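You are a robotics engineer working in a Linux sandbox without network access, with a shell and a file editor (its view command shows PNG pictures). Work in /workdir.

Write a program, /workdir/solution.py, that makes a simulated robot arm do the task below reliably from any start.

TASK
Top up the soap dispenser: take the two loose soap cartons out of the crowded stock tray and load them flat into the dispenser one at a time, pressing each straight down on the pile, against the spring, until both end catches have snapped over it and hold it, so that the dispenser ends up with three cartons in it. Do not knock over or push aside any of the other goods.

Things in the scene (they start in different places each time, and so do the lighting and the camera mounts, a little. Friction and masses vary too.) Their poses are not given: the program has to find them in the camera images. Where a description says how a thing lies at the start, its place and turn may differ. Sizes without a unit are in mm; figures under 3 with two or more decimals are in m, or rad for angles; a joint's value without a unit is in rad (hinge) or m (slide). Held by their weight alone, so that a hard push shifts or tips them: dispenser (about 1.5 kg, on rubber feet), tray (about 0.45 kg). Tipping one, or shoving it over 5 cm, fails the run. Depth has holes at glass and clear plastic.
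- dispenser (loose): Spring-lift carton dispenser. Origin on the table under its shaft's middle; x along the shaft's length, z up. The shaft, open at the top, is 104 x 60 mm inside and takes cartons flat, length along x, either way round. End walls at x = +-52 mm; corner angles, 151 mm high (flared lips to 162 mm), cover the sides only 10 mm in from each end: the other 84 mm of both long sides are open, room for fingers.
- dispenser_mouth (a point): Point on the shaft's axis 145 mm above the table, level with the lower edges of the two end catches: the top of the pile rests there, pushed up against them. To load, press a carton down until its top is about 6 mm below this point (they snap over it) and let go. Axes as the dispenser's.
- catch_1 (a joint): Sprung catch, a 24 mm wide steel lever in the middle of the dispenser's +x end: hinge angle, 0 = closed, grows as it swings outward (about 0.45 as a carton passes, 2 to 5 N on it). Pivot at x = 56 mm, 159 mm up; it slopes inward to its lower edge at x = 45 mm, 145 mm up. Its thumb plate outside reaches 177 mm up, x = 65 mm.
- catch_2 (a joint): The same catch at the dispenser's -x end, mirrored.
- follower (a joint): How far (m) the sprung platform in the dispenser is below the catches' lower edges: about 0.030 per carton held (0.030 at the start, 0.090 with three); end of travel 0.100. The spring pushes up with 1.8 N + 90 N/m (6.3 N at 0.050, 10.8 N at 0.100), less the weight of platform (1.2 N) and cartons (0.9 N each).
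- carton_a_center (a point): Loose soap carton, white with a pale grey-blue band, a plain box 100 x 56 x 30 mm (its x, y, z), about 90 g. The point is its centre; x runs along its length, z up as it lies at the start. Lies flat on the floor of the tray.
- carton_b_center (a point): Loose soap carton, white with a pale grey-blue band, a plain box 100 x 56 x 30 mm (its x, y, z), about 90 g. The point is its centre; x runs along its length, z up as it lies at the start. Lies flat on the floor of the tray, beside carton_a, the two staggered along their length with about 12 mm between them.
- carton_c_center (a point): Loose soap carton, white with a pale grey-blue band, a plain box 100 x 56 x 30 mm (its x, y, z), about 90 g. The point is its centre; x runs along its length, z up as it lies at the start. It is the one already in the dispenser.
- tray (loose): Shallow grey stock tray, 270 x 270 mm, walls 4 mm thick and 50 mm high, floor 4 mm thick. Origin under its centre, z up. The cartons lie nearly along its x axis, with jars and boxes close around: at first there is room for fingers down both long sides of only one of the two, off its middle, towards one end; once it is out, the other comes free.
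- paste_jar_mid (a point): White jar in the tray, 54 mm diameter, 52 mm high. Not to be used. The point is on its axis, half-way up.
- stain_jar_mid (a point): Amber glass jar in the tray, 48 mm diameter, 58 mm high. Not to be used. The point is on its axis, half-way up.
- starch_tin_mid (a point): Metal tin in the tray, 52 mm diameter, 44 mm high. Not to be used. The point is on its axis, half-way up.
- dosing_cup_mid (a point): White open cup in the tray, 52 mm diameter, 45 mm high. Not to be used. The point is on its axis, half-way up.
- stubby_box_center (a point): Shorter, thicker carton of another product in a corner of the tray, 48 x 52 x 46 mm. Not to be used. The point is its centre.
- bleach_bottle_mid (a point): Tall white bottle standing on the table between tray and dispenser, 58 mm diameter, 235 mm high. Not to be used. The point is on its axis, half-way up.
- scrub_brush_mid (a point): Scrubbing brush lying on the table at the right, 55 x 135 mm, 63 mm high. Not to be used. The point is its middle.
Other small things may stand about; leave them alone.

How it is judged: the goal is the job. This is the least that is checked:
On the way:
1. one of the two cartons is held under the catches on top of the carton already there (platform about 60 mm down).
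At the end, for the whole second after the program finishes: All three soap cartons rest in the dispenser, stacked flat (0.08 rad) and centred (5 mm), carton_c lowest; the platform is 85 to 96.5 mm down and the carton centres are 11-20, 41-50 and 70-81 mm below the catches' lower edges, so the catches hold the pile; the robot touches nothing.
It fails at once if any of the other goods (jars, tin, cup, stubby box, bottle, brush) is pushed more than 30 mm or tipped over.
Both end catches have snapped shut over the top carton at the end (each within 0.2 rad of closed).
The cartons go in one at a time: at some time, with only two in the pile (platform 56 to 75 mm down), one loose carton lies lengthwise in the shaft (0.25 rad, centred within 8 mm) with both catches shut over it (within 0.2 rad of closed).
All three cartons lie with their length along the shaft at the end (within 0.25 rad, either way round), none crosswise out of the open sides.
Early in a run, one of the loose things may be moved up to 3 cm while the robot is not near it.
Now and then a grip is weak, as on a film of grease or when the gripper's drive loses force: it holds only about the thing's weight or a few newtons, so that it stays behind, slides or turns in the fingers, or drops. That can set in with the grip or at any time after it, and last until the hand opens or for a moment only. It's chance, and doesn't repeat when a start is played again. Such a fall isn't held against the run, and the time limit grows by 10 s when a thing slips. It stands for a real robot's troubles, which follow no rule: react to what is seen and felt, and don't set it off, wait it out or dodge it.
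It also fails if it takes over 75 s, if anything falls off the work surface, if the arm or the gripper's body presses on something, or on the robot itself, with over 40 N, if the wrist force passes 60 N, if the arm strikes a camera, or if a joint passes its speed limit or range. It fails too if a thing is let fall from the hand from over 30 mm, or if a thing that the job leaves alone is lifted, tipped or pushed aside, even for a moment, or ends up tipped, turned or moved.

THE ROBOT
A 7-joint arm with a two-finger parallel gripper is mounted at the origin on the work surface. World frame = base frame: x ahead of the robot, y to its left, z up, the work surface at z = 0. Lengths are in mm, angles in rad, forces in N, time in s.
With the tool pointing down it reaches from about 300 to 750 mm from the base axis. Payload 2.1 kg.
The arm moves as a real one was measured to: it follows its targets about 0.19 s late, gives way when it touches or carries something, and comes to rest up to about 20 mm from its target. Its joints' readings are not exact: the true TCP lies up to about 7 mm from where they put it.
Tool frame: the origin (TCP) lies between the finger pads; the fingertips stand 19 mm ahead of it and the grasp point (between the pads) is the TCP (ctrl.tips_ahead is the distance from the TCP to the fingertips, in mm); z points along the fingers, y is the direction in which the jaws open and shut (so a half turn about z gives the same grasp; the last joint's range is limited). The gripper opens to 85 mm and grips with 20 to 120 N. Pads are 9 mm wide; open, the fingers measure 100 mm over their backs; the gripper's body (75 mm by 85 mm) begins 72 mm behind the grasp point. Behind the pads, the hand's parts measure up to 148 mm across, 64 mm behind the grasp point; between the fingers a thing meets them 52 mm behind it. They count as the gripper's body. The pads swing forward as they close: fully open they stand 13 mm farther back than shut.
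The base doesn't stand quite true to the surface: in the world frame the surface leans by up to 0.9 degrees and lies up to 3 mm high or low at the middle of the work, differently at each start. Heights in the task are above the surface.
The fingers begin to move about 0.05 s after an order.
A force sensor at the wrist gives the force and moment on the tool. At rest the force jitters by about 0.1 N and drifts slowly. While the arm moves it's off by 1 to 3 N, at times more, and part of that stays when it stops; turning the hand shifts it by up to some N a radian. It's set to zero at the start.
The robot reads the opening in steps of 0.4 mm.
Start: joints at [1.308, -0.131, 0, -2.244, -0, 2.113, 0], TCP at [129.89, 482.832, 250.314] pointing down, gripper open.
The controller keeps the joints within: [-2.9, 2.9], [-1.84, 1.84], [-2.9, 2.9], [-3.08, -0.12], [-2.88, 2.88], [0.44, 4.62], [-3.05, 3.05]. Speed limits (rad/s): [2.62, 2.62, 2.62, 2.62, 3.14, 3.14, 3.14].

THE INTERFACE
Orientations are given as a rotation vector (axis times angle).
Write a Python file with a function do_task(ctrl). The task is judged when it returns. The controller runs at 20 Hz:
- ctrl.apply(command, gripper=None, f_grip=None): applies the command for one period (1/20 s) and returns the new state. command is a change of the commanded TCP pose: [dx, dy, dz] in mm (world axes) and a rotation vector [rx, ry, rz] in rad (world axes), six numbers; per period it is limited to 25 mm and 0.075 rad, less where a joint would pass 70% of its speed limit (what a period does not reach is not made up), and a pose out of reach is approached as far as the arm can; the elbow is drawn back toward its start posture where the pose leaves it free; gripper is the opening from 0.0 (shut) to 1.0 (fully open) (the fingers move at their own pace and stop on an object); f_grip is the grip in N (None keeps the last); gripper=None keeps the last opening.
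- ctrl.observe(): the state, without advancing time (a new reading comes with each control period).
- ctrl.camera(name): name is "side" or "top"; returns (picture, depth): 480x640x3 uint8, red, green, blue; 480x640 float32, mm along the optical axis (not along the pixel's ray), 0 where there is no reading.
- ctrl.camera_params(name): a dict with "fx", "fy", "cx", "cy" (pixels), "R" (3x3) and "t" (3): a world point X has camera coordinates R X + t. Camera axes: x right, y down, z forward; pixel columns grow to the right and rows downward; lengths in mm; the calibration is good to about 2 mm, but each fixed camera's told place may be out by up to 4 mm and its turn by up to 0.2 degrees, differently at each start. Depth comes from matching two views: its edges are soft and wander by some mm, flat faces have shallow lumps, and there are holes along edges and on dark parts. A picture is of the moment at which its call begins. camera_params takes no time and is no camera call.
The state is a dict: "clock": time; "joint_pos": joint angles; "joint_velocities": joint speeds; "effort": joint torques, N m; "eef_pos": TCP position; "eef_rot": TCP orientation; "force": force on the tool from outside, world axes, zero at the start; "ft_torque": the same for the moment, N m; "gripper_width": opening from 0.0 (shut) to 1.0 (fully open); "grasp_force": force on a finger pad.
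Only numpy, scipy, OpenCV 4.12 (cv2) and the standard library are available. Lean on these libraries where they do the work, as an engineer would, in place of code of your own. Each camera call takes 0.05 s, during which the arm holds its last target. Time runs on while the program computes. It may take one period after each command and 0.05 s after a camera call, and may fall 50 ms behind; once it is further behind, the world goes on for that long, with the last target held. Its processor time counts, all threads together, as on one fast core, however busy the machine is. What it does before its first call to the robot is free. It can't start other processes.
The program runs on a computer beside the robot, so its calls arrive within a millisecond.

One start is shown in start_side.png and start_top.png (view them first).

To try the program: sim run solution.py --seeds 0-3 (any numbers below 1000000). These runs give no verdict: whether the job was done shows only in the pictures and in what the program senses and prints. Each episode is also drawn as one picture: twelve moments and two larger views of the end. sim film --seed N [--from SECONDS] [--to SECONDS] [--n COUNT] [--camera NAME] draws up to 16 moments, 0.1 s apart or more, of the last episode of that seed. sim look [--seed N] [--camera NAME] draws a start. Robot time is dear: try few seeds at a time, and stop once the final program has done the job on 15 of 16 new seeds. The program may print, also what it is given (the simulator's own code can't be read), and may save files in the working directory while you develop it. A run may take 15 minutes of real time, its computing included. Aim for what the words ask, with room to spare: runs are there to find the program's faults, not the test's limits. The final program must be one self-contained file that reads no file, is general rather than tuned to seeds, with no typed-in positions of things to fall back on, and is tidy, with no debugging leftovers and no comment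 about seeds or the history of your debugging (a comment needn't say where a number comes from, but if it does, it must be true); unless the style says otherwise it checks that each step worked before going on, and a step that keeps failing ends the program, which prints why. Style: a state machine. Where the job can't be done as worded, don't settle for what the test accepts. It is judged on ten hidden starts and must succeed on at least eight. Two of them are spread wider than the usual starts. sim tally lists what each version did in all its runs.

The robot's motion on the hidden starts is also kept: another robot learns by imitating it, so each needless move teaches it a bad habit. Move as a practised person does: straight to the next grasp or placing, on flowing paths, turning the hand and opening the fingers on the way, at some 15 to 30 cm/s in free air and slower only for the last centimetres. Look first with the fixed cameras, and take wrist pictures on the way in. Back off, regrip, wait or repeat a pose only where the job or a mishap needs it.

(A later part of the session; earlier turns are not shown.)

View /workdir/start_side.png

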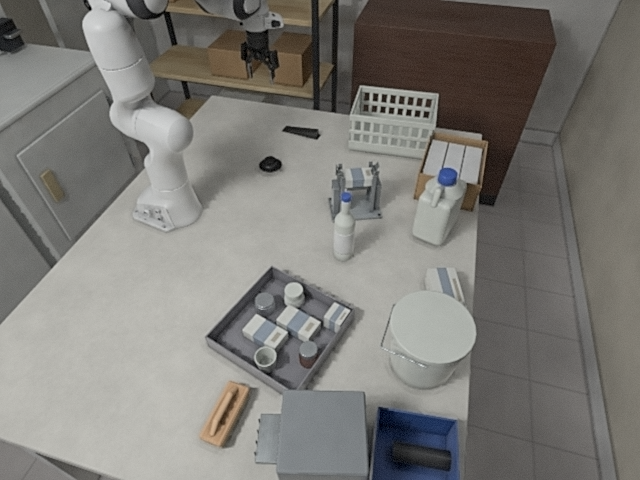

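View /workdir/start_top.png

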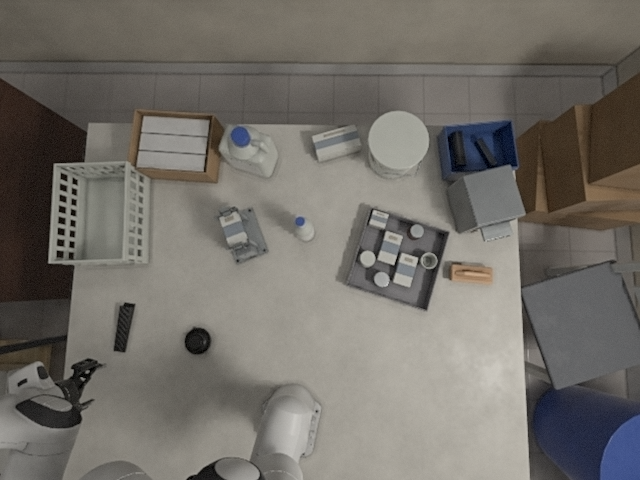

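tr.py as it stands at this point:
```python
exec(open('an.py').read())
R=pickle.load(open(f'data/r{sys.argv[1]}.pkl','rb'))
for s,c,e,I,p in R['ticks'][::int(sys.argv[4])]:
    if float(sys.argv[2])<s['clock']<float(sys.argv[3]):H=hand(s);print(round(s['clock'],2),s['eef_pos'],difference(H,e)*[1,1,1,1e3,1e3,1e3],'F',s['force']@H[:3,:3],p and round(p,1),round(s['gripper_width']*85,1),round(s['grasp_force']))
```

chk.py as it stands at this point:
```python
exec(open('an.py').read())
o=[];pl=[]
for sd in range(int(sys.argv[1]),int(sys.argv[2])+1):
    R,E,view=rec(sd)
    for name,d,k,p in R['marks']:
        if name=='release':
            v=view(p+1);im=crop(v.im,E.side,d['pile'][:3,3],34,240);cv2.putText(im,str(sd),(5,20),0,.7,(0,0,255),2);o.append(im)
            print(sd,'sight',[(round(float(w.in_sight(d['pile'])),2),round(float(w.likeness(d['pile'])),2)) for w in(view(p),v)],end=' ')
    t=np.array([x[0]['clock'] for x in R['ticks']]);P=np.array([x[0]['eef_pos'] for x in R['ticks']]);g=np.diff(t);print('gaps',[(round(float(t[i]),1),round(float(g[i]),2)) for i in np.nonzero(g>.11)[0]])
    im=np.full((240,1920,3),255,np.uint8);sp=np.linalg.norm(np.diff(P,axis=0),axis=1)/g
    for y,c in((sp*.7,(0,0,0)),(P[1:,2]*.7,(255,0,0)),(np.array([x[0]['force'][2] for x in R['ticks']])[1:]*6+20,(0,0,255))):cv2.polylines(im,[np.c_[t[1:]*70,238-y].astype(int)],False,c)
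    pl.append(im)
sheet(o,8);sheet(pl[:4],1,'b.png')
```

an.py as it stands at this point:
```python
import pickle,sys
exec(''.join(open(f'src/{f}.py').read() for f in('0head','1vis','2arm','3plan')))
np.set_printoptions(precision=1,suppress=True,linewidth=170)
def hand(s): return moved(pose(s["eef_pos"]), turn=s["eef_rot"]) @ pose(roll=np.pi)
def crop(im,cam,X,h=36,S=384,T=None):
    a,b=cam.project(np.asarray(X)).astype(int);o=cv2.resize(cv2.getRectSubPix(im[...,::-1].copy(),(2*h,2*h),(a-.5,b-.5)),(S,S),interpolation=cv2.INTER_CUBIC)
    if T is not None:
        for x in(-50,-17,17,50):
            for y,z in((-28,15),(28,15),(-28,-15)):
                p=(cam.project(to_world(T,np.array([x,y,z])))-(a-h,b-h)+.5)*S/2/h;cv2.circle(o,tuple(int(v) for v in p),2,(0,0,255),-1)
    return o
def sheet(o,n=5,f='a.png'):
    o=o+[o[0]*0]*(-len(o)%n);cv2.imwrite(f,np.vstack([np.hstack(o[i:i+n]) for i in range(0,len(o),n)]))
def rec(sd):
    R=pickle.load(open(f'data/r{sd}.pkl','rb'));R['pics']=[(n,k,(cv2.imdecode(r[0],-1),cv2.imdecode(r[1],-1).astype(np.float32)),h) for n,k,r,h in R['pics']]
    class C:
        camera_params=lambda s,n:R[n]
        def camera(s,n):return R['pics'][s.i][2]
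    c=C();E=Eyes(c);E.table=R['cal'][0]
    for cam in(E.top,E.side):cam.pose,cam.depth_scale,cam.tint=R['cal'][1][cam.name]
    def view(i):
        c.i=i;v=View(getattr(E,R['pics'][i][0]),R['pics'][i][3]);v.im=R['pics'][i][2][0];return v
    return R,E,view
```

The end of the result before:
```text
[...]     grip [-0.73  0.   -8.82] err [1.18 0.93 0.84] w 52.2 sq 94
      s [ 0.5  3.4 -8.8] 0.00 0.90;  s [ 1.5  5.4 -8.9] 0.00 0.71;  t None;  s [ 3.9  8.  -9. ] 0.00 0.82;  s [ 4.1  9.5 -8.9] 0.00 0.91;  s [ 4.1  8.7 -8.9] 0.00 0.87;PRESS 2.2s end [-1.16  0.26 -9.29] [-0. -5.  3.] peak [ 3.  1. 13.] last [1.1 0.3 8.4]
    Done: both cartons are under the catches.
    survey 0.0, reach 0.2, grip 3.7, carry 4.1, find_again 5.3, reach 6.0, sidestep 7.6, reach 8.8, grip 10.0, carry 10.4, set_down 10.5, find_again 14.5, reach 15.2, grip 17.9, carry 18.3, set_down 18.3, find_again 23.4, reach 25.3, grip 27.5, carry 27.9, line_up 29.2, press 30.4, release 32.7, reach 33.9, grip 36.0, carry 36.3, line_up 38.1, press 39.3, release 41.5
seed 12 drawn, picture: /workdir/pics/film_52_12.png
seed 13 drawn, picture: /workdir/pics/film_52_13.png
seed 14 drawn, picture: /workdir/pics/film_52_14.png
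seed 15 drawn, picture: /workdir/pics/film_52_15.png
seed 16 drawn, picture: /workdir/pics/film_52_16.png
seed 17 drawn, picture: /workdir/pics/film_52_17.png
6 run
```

```bash
cd /workdir; python3 tr.py 14 8.8 10.1 1;python3 tr.py 14 11.7 12.6 2; echo; python3 tr.py 14 21.4 22.4 2; cat > a5.py <<'E'
exec(open('an.py').read())
o=[]
for sd,names in eval(sys.argv[1]):
    R,E,view=rec(sd)
    for name,d,k,p in R['marks']:
        if name in names:
            for i in (p-2,p-1):
                if i>=len(R['pics']) or p<3:continue
                v=view(i);T=d['loose'][0] if name in('reach','sidestep') else v.hand@d['in_hand']
                im=crop(v.im,v.camera,T[:3,3],42,300,T);cv2.putText(im,'%d %s %.1f'%(sd,name,R['ticks'][k-1][0]['clock']),(5,20),0,.6,(0,0,255),2);o.append(im)
            print(sd,name,T[:3,3],T[2,:3].round(2)*100,to_local(T,d['grasp'][:3,3]))
sheet(o,6)
E
python3 a5.py "[(14,['press']),(16,['reach']),(17,['reach'])]"
```

View /workdir/a.png

```text
8.82 [559.1 237.2 180.1] [ 0.8  0.3 -2.2  1.5  3.3 -1.6] F [-1.   0.3  0.9] None 55.5 8
8.88 [559.  237.2 179.7] [ 0.8  0.3 -1.1  1.1  3.2 -1.5] F [-1.5  0.3  2.1] None 55.5 8
8.93 [559.2 237.4 179.7] [ 0.9  0.4  0.7  1.1  2.3 -1.4] F [-1.3  0.1  2. ] 2.0 55.5 8
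8.97 [559.4 237.5 179.6] [ 1.1  0.5  2.6  1.   1.3 -1.2] F [-1.2  0.2  3.3] 2.8 55.5 8
9.03 [559.4 237.4 179.1] [ 1.1  0.5  4.3  1.   0.2 -1. ] F [-1.7  0.1  5.9] 3.8 55.5 8
9.07 [559.5 237.2 178.2] [ 1.2  0.2  5.8  1.2 -1.4 -1.3] F [-1.8 -0.   7.8] 5.7 55.5 8
9.12 [559.6 236.9 177.2] [ 1.3 -0.   7.   1.5 -3.2 -1.8] F [-2.3 -0.1 10.7] 7.6 55.5 9
9.18 [559.7 236.7 176. ] [ 1.5 -0.2  8.   1.9 -5.  -2.1] F [-1.7 -0.8 12.3] 9.9 55.8 11
9.22 [559.8 236.4 175. ] [ 1.7 -0.5  8.8  2.1 -6.5 -2.5] F [-2.8 -1.  16.8] 11.8 55.8 13
9.28 [559.9 236.2 174.3] [ 1.9 -0.7  9.6  2.1 -7.3 -2.9] F [-2.8 -0.7 17.8] 15.1 55.8 14
9.32 [559.9 236.1 173.8] [ 2.  -0.7 10.3  2.  -7.8 -3.3] F [-3.3 -1.  21.6] 17.0 55.8 16
9.38 [559.9 236.  173.2] [ 2.2 -0.8 10.7  1.7 -8.2 -3.5] F [-4.  -1.4 24.5] 19.9 55.8 17
9.43 [559.9 235.9 172.6] [ 2.4 -0.8 11.   1.5 -8.5 -4. ] F [-3.8 -1.6 26.8] 22.8 55.8 19
9.47 [559.9 235.8 172.3] [ 2.7 -0.8 11.5  1.2 -8.7 -4.4] F [-4.1 -1.  30.8] 25.2 55.8 19
9.53 [559.8 235.7 172.1] [ 2.9 -0.7 12.2  1.  -8.9 -4.9] F [-4.4 -1.2 33.7] 28.4 55.8 20
9.57 [559.8 235.7 171.8] [ 3.2 -0.6 12.7  0.8 -9.3 -5.5] F [-4.9 -1.2 37.7] 31.4 55.8 21
9.62 [559.8 235.6 171.5] [ 3.6 -0.4 13.2  0.7 -9.6 -6.3] F [-5.4 -0.8 40.8] 32.0 55.8 21
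9.68 [559.8 235.7 171.3] [ 3.9 -0.2 13.8  0.7 -9.7 -7. ] F [-5.5 -0.8 43.3] 32.0 55.8 21
9.72 [559.7 235.6 171. ] [ 4.3  0.1 14.2  0.6 -9.8 -7.8] F [-4.  -1.1 40.2] 32.0 55.8 21
9.78 [559.8 235.5 170.6] [  4.9   0.3  14.5   0.9 -10.5  -7.9] F [-6.5  0.3 45. ] 32.0 55.8 23
9.82 [559.9 235.5 170.6] [ 0.  -0.  -0.1 -0.  -0.   1.1] F [-6.1 -0.1 45.3] None 55.8 23
9.88 [559.9 235.6 170.6] [ 0.1  0.   0.   0.1 -0.4  1.9] F [-6.1  0.2 42.1] None 55.8 22
9.93 [559.7 235.4 169.5] [-0.2 -0.1 -1.3  0.  -0.1  2.1] F [-2.3 -0.5 21.7] None 55.8 20
9.97 [559.6 234.9 168.1] [-0.2 -0.7 -2.9 -0.5  0.4  1.8] F [-2.2  0.9 14.1] None 55.8 20
10.03 [559.8 234.8 168.5] [-0.1 -0.7 -3.2 -0.6 -0.3  1.7] F [-3.2  0.6  7.3] None 55.8 19
10.07 [560.1 234.9 169.5] [ 0.3 -0.7 -3.3 -0.4 -2.1  1.7] F [-1.9 -0.6  1.3] None 55.8 18
11.78 [560.3 238.3 180.3] [ 1.3 -0.8 -0.1 -2.2  2.6 -1. ] F [-0.3 -0.9 -0.5] None 55.8 18
11.88 [560.6 238.  178.9] [ 1.5 -1.   2.7 -1.5  0.2 -1. ] F [ 0.4 -0.4  0.7] None 55.8 18
11.97 [561.  237.7 176. ] [ 2.  -1.4  4.5 -0.5 -2.8  0.1] F [ 0.  -2.3  2.5] None 55.8 18
12.07 [560.9 236.  172.8] [ 1.8 -3.1  5.4 -1.5 -2.  -0.1] F [-1.4 -2.7  5. ] 4.2 55.8 18
12.18 [561.  235.2 171. ] [ 1.9 -3.8  6.8 -1.5 -2.7 -1.3] F [-2.5 -2.5 12. ] 9.0 55.8 19
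12.28 [560.9 235.2 170.6] [ 1.8 -3.6  9.  -1.6 -3.2 -1.2] F [-3.1 -2.8 17.9] 12.9 55.8 20
12.38 [560.9 235.2 170.2] [ 1.9 -3.3 11.1 -1.6 -4.  -1.4] F [-4.4 -2.4 24.6] 19.2 55.8 20
12.47 [560.3 235.  168.9] [ 1.6 -2.9 12.1 -1.6 -3.4 -2.3] F [-4.7 -3.4 28.3] 25.3 55.8 20
12.57 [559.6 234.2 163.1] [ 1.2 -2.9  8.2 -0.  -1.9 -5.8] F [-4.7 -2.7 31. ] 28.2 55.8 24

21.43 [544.5 224.7 176.2] [ 1.4  0.4  3.8  1.4 -4.1 -0.3] F [-0.2 -1.3  1.8] None 52.2 94
21.52 [544.8 223.1 172.9] [ 1.8 -1.2  4.7 -0.1 -5.5 -1.9] F [-1.  -1.7  3.3] 3.5 52.2 94
21.62 [544.9 222.1 170.9] [ 1.8 -2.1  6.  -0.9 -5.8 -3.1] F [-3.2 -0.7 10.5] 6.7 52.2 95
21.73 [544.8 222.1 170.7] [ 1.8 -2.1  8.5 -2.  -6.3 -2.7] F [-3.5 -1.  15.8] 11.4 52.2 96
21.82 [544.8 222.  170. ] [ 1.9 -2.  10.5 -2.6 -7.5 -2.3] F [-4.2 -0.7 20.7] 17.5 52.2 96
21.93 [544.4 221.5 167.3] [ 1.8 -2.  10.3 -2.8 -9.2 -2.4] F [ 1.1 -2.  11.6] 22.3 52.2 95
22.02 [543.7 220.9 153.8] [ 1.6 -2.2 -1.1 -2.4 -5.  -3.7] F [ 2.5 -1.4  8.6] 12.4 52.2 95
22.12 [544.2 220.9 141.1] [  2.8  -1.5 -12.2  -1.8   0.3  -5. ] F [ 2.  -1.   5.2] 8.6 52.2 95
22.23 [544.4 220.9 139.3] [  3.5  -0.8 -11.6  -1.8   0.9  -5.3] F [ 0.1 -0.7  2.4] 6.7 52.2 94
22.32 [544.1 220.8 140.4] [ 3.6 -0.4 -6.2 -1.8 -0.6 -5.1] F [ 2.  -1.   2.4] 4.3 52.2 94
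14 press [536.4 218.9 209.2] [  1.  -0. 100.] [-133.5 -389.9 -180.9]
14 press [539.4 221.2 201.8] [  2.  -1. 100.] [-136.3 -389.4 -177. ]
14 press [533.2 225.2 209.5] [  1.  -0. 100.] [-220.7 -448.4 -181.5]
16 reach [533.2 225.2 209.5] [  1.  -0. 100.] [-198.2 -318.9 -181.1]
16 reach [536.2  15.8  16.5] [  0.  -1. 100.] [15.5 -1.9  8. ]
16 reach [ 436.2 -226.8   20.2] [  0.  -1. 100.] [ 1.3 -7.8  8.1]
16 reach [536.2  15.8  16.5] [  0.  -1. 100.] [15.7 -1.4  8. ]
16 reach [536.2  15.8  16.5] [  0.  -1. 100.] [13.6  4.6  8. ]
16 reach [536.2  15.8  16.5] [  0.  -1. 100.] [13.7 -1.4  8. ]
17 reach [536.2  15.8  16.5] [  0.  -1. 100.] [106.  149.3  14.9]
17 reach [525.8 158.7  38.7] [-47.  88.   8.] [-11.6  20.9   2.4]
17 reach [525.8 158.7  38.7] [-47.  88.   8.] [-25.6  21.    8.4]
17 reach [544.  185.6  35.4] [-4. 99. 15.] [-0.  20.2  8.3]
17 reach [375.5 -80.2  16.1] [  0.   1. 100.] [ 0.1 -8.4  8.6]
17 reach [474.4 147.5  21.5] [  0.   1. 100.] [-0.1 -1.8  8. ]
```

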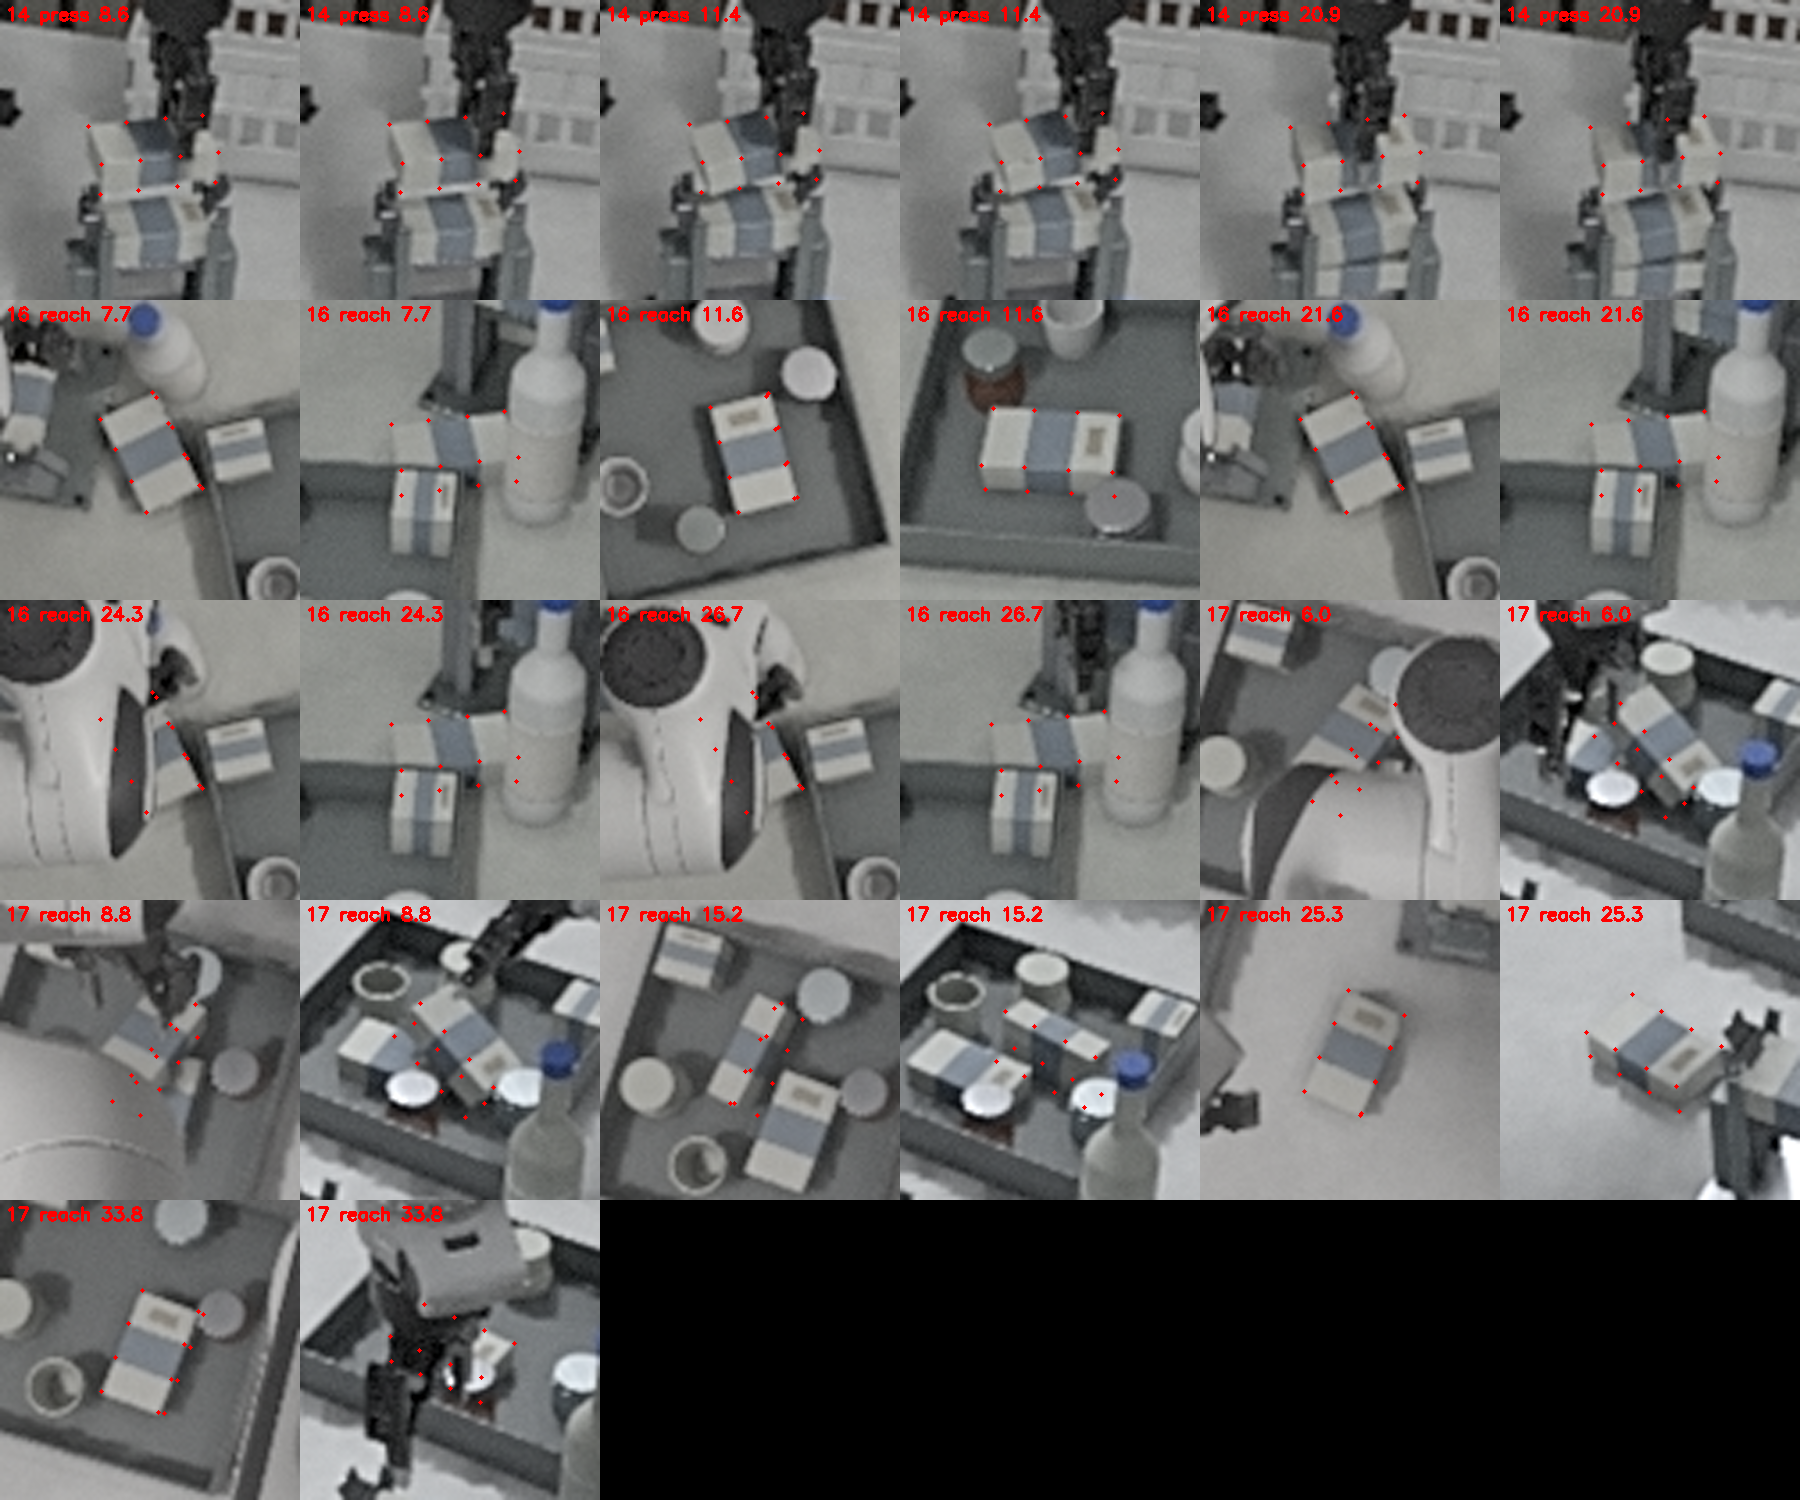

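```bash
cd /workdir; cat > cop.py <<'E'
exec(open('an.py').read())
for sd in range(int(sys.argv[1]),int(sys.argv[2])+1):
    R=pickle.load(open(f'data/r{sd}.pkl','rb'));M=[m for m in R['marks'] if m[0]!='held']
    for m,n in zip(M,M[1:]):
        if m[0]!='press':continue
        S=[t[0] for t in R['ticks'][m[2]:n[2]]];W=np.array([np.r_[s['force'],s['ft_torque']] for s in S]);W-=np.median(W[:4],0);ih=m[1]['in_hand']
        P=np.array([to_local(m[1]['pile'],(hand(s)@ih)[:3,3]) for s in S]);H=hand(S[0])[:3,:3];f=W[:,:3]@H;mo=W[:,3:]@H*1e3
        i=np.argmax(f[:,2]*(P[:,2]>20))
        if f[i,2]>10.5:print(sd,'F',f[i],'at',P[i],'end',P[-1],'cop',*[np.array([-mo[j,1]-195*f[j,0],mo[j,0]-195*f[j,1]])/f[j,2]-(ih[0,3],0) for j in(i-4,i-2,i-1,i)])
E
python3 cop.py 0 17; python3 chk.py 12 17
cat > mv.py <<'E'
exec(open('an.py').read())
o=[]
for sd in range(int(sys.argv[1]),int(sys.argv[2])+1):
    R,E,view=rec(sd);S=[i for i,p in enumerate(R['pics']) if p[0]=='side'];T=[i for i,p in enumerate(R['pics']) if p[0]=='top']
    a,b=view(T[0]).im,view(T[-1]).im;im=np.dstack([b[...,1],b[...,1],a[...,1]])[130:330,130:500];im=cv2.resize(im,(480,260));cv2.putText(im,str(sd),(5,20),0,.7,(0,255,255),2);o.append(im)
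sheet(o,4,'b.png')
E
python3 mv.py 0 17
```

View /workdir/b.png

```text
0 F [-3.2 -0.7 10.9] at [ 0.   0.2 36.1] end [-1.4  0.4 -9.6] cop [-14.9  -6.3] [-7.5  1.1] [-2.8 -2.4] [ 4.8 -0.7]
1 F [ 0.1  1.4 18.8] at [ 1.4 -0.5 30.8] end [  2.1   0.4 -11.4] cop [-6.9 -3.4] [-27.7  -6.4] [-24.1 -11. ] [-20.4 -10.6]
1 F [-2.4  1.5 12.9] at [ 0.8 -1.1 31.8] end [ 1.4  0.2 -9.7] cop [-11.6  32.8] [-22.1   9.6] [-13.4  11.8] [-5.   6.8]
3 F [-2.9 -1.1 11.4] at [ 0.9 -0.9 38.3] end [-0.1 -0.9 -9.1] cop [ 51.1 -10.2] [ 12.  -23.8] [-9.9 -7.7] [ 0.6 -8.6]
5 F [-1.6  2.6 17.7] at [-1.6  4.3 28.7] end [ -1.6   5.8 -10.4] cop [-13.3   8.8] [-15.8  14.7] [-26.3  10.4] [-32.8   1. ]
5 F [-1.2  1.7 16.1] at [-0.6  2.2 31.7] end [-1.2  3.4 -9.9] cop [-4.9  2.8] [-3.1  2.5] [-7.7  2.4] [-13.7 -12.8]
6 F [-1.  -0.1 12.7] at [ 1.   0.5 32.3] end [  0.1  -0.6 -11. ] cop [ 0.4 30.4] [-4.5 17.8] [-3.3 12.4] [22.6 23.5]
6 F [-0.   1.  11.5] at [ 0.2  0.8 29.5] end [ 0.6  0.6 -9.3] cop [-27.7   3.5] [-11.1  -5.5] [-12.7   9. ] [-24.   -4.8]
7 F [ 0.4 -1.8 14.9] at [ 0.6  0.9 31.6] end [ 0.6  1.  -4.1] cop [ 4.5 -0.6] [ 2.  -2.8] [-12.7   0.3] [7.4 2.2]
8 F [-4.   3.2 18.5] at [ 0.5  0.1 34.8] end [ -0.6   1.9 -10.2] cop [-24.2  20.5] [-27.   12.7] [-33.9  17.6] [-26.7   6.5]
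8 F [ 0.2  0.1 12.2] at [ 0.6 -1.4 28.9] end [ 1.1 -1.2 -9.7] cop [-1.3 17.5] [ 6.  -1.4] [  9.  -12.4] [-22.1  -1.5]
9 F [-0.2  0.7 14.5] at [-0.2  1.2 29.9] end [ -0.    2.6 -10.4] cop [-27.9  -9.2] [-22.1  12.1] [-30.7  15.8] [-28.9 -23. ]
9 F [-4.4 -1.5 19.8] at [ 0.4 -1.  41. ] end [-1.1 -2.  -6.2] cop [-28.3   6.2] [-21.8  -8.9] [-20.9  -4.5] [-21.9   3.9]
10 F [-2.2 -0.7 12.1] at [ 0.4  0.2 36.6] end [-1.3 -0.1 -9. ] cop [-33.1  -6. ] [-21.1  -0.7] [-7.2  8.8] [-8.9 11.8]
11 F [-2.3 -0.4 11.4] at [ 0.3 -0.3 32.7] end [-0.2 -0.7 -9. ] cop [-27.5  -3.3] [-6.  -2.9] [-5.8 -1.1] [ 3.8 15.9]
12 F [-2.4 -2.1 13.8] at [ 1.3  1.1 36.5] end [  0.3   0.5 -11.5] cop [ -9.7 -41.6] [  2.2 -27.6] [ 12.7 -20.4] [ 9.4 -9.4]
14 F [-7.1  0.7 46.4] at [ 1.2 -2.2 39.2] end [ 1.2 -2.2 39.2] cop [16.3  8.2] [14.5 10.3] [17.6  5.9] [17.1  9.7]
14 F [-5.2 -1.9 37. ] at [-2.  -4.9 24.4] end [ -7.4  -9.9 -11.3] cop [17.1 11.1] [19.5 12.3] [18.7  8.9] [18.6  8.7]
14 F [-5.5 -0.7 25.6] at [ 0.8 -3.1 35.1] end [-0.5 -3.7 -8.7] cop [-8.  -5.1] [-6.   3.4] [-0.2  2.3] [6.1 3.3]
15 F [-2.9  0.1 12.5] at [ 0.2  0.7 30.2] end [-0.   0.8 -9.3] cop [-16.8  -4.3] [-0.8  7.5] [11.2  5.1] [-21.3   2.3]
16 F [-4.3  0.1 15.1] at [ 0.4  0.1 36.3] end [ -0.7   1.9 -12.1] cop [1542.2  500.3] [179.9  83.2] [110.8 269.4] [-7.3  1.8]
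17 F [-2.8 -0.  13.3] at [-0.9  0.2 29.5] end [-1.2  0.3 -9.3] cop [-10.9  16. ] [3.5 7.9] [5.  0.4] [-26.3   2.6]
12 sight [(0.05, 0.0), (0.72, 0.87)] 12 sight [(0.18, 0.68), (0.73, 0.87)] gaps [(0.1, 0.3), (7.0, 0.24)]
13 sight [(0.47, 0.0), (0.8, 0.88)] 13 sight [(0.48, 0.85), (0.83, 0.88)] gaps [(0.2, 0.28), (8.9, 0.24)]
14 sight [(0.5, 0.85), (0.52, 0.94)] 14 sight [(0.58, 0.9), (0.7, 0.89)] gaps [(0.1, 0.28)]
15 sight [(0.0, 0.0), (0.13, 0.0)] 15 sight [(0.0, 0.0), (0.85, 0.79)] 15 sight [(0.0, 0.0), (0.85, 0.83)] gaps [(0.1, 0.28)]
16 sight [(0.12, 0.0), (0.53, 0.33)] gaps [(0.1, 0.29), (7.7, 0.22)]
17 sight [(0.0, 0.0), (0.87, 0.91)] 17 sight [(0.0, 0.0), (0.73, 0.93)] gaps [(0.1, 0.27), (6.0, 0.17), (15.2, 0.2), (24.0, 0.18), (25.3, 0.23)]
```

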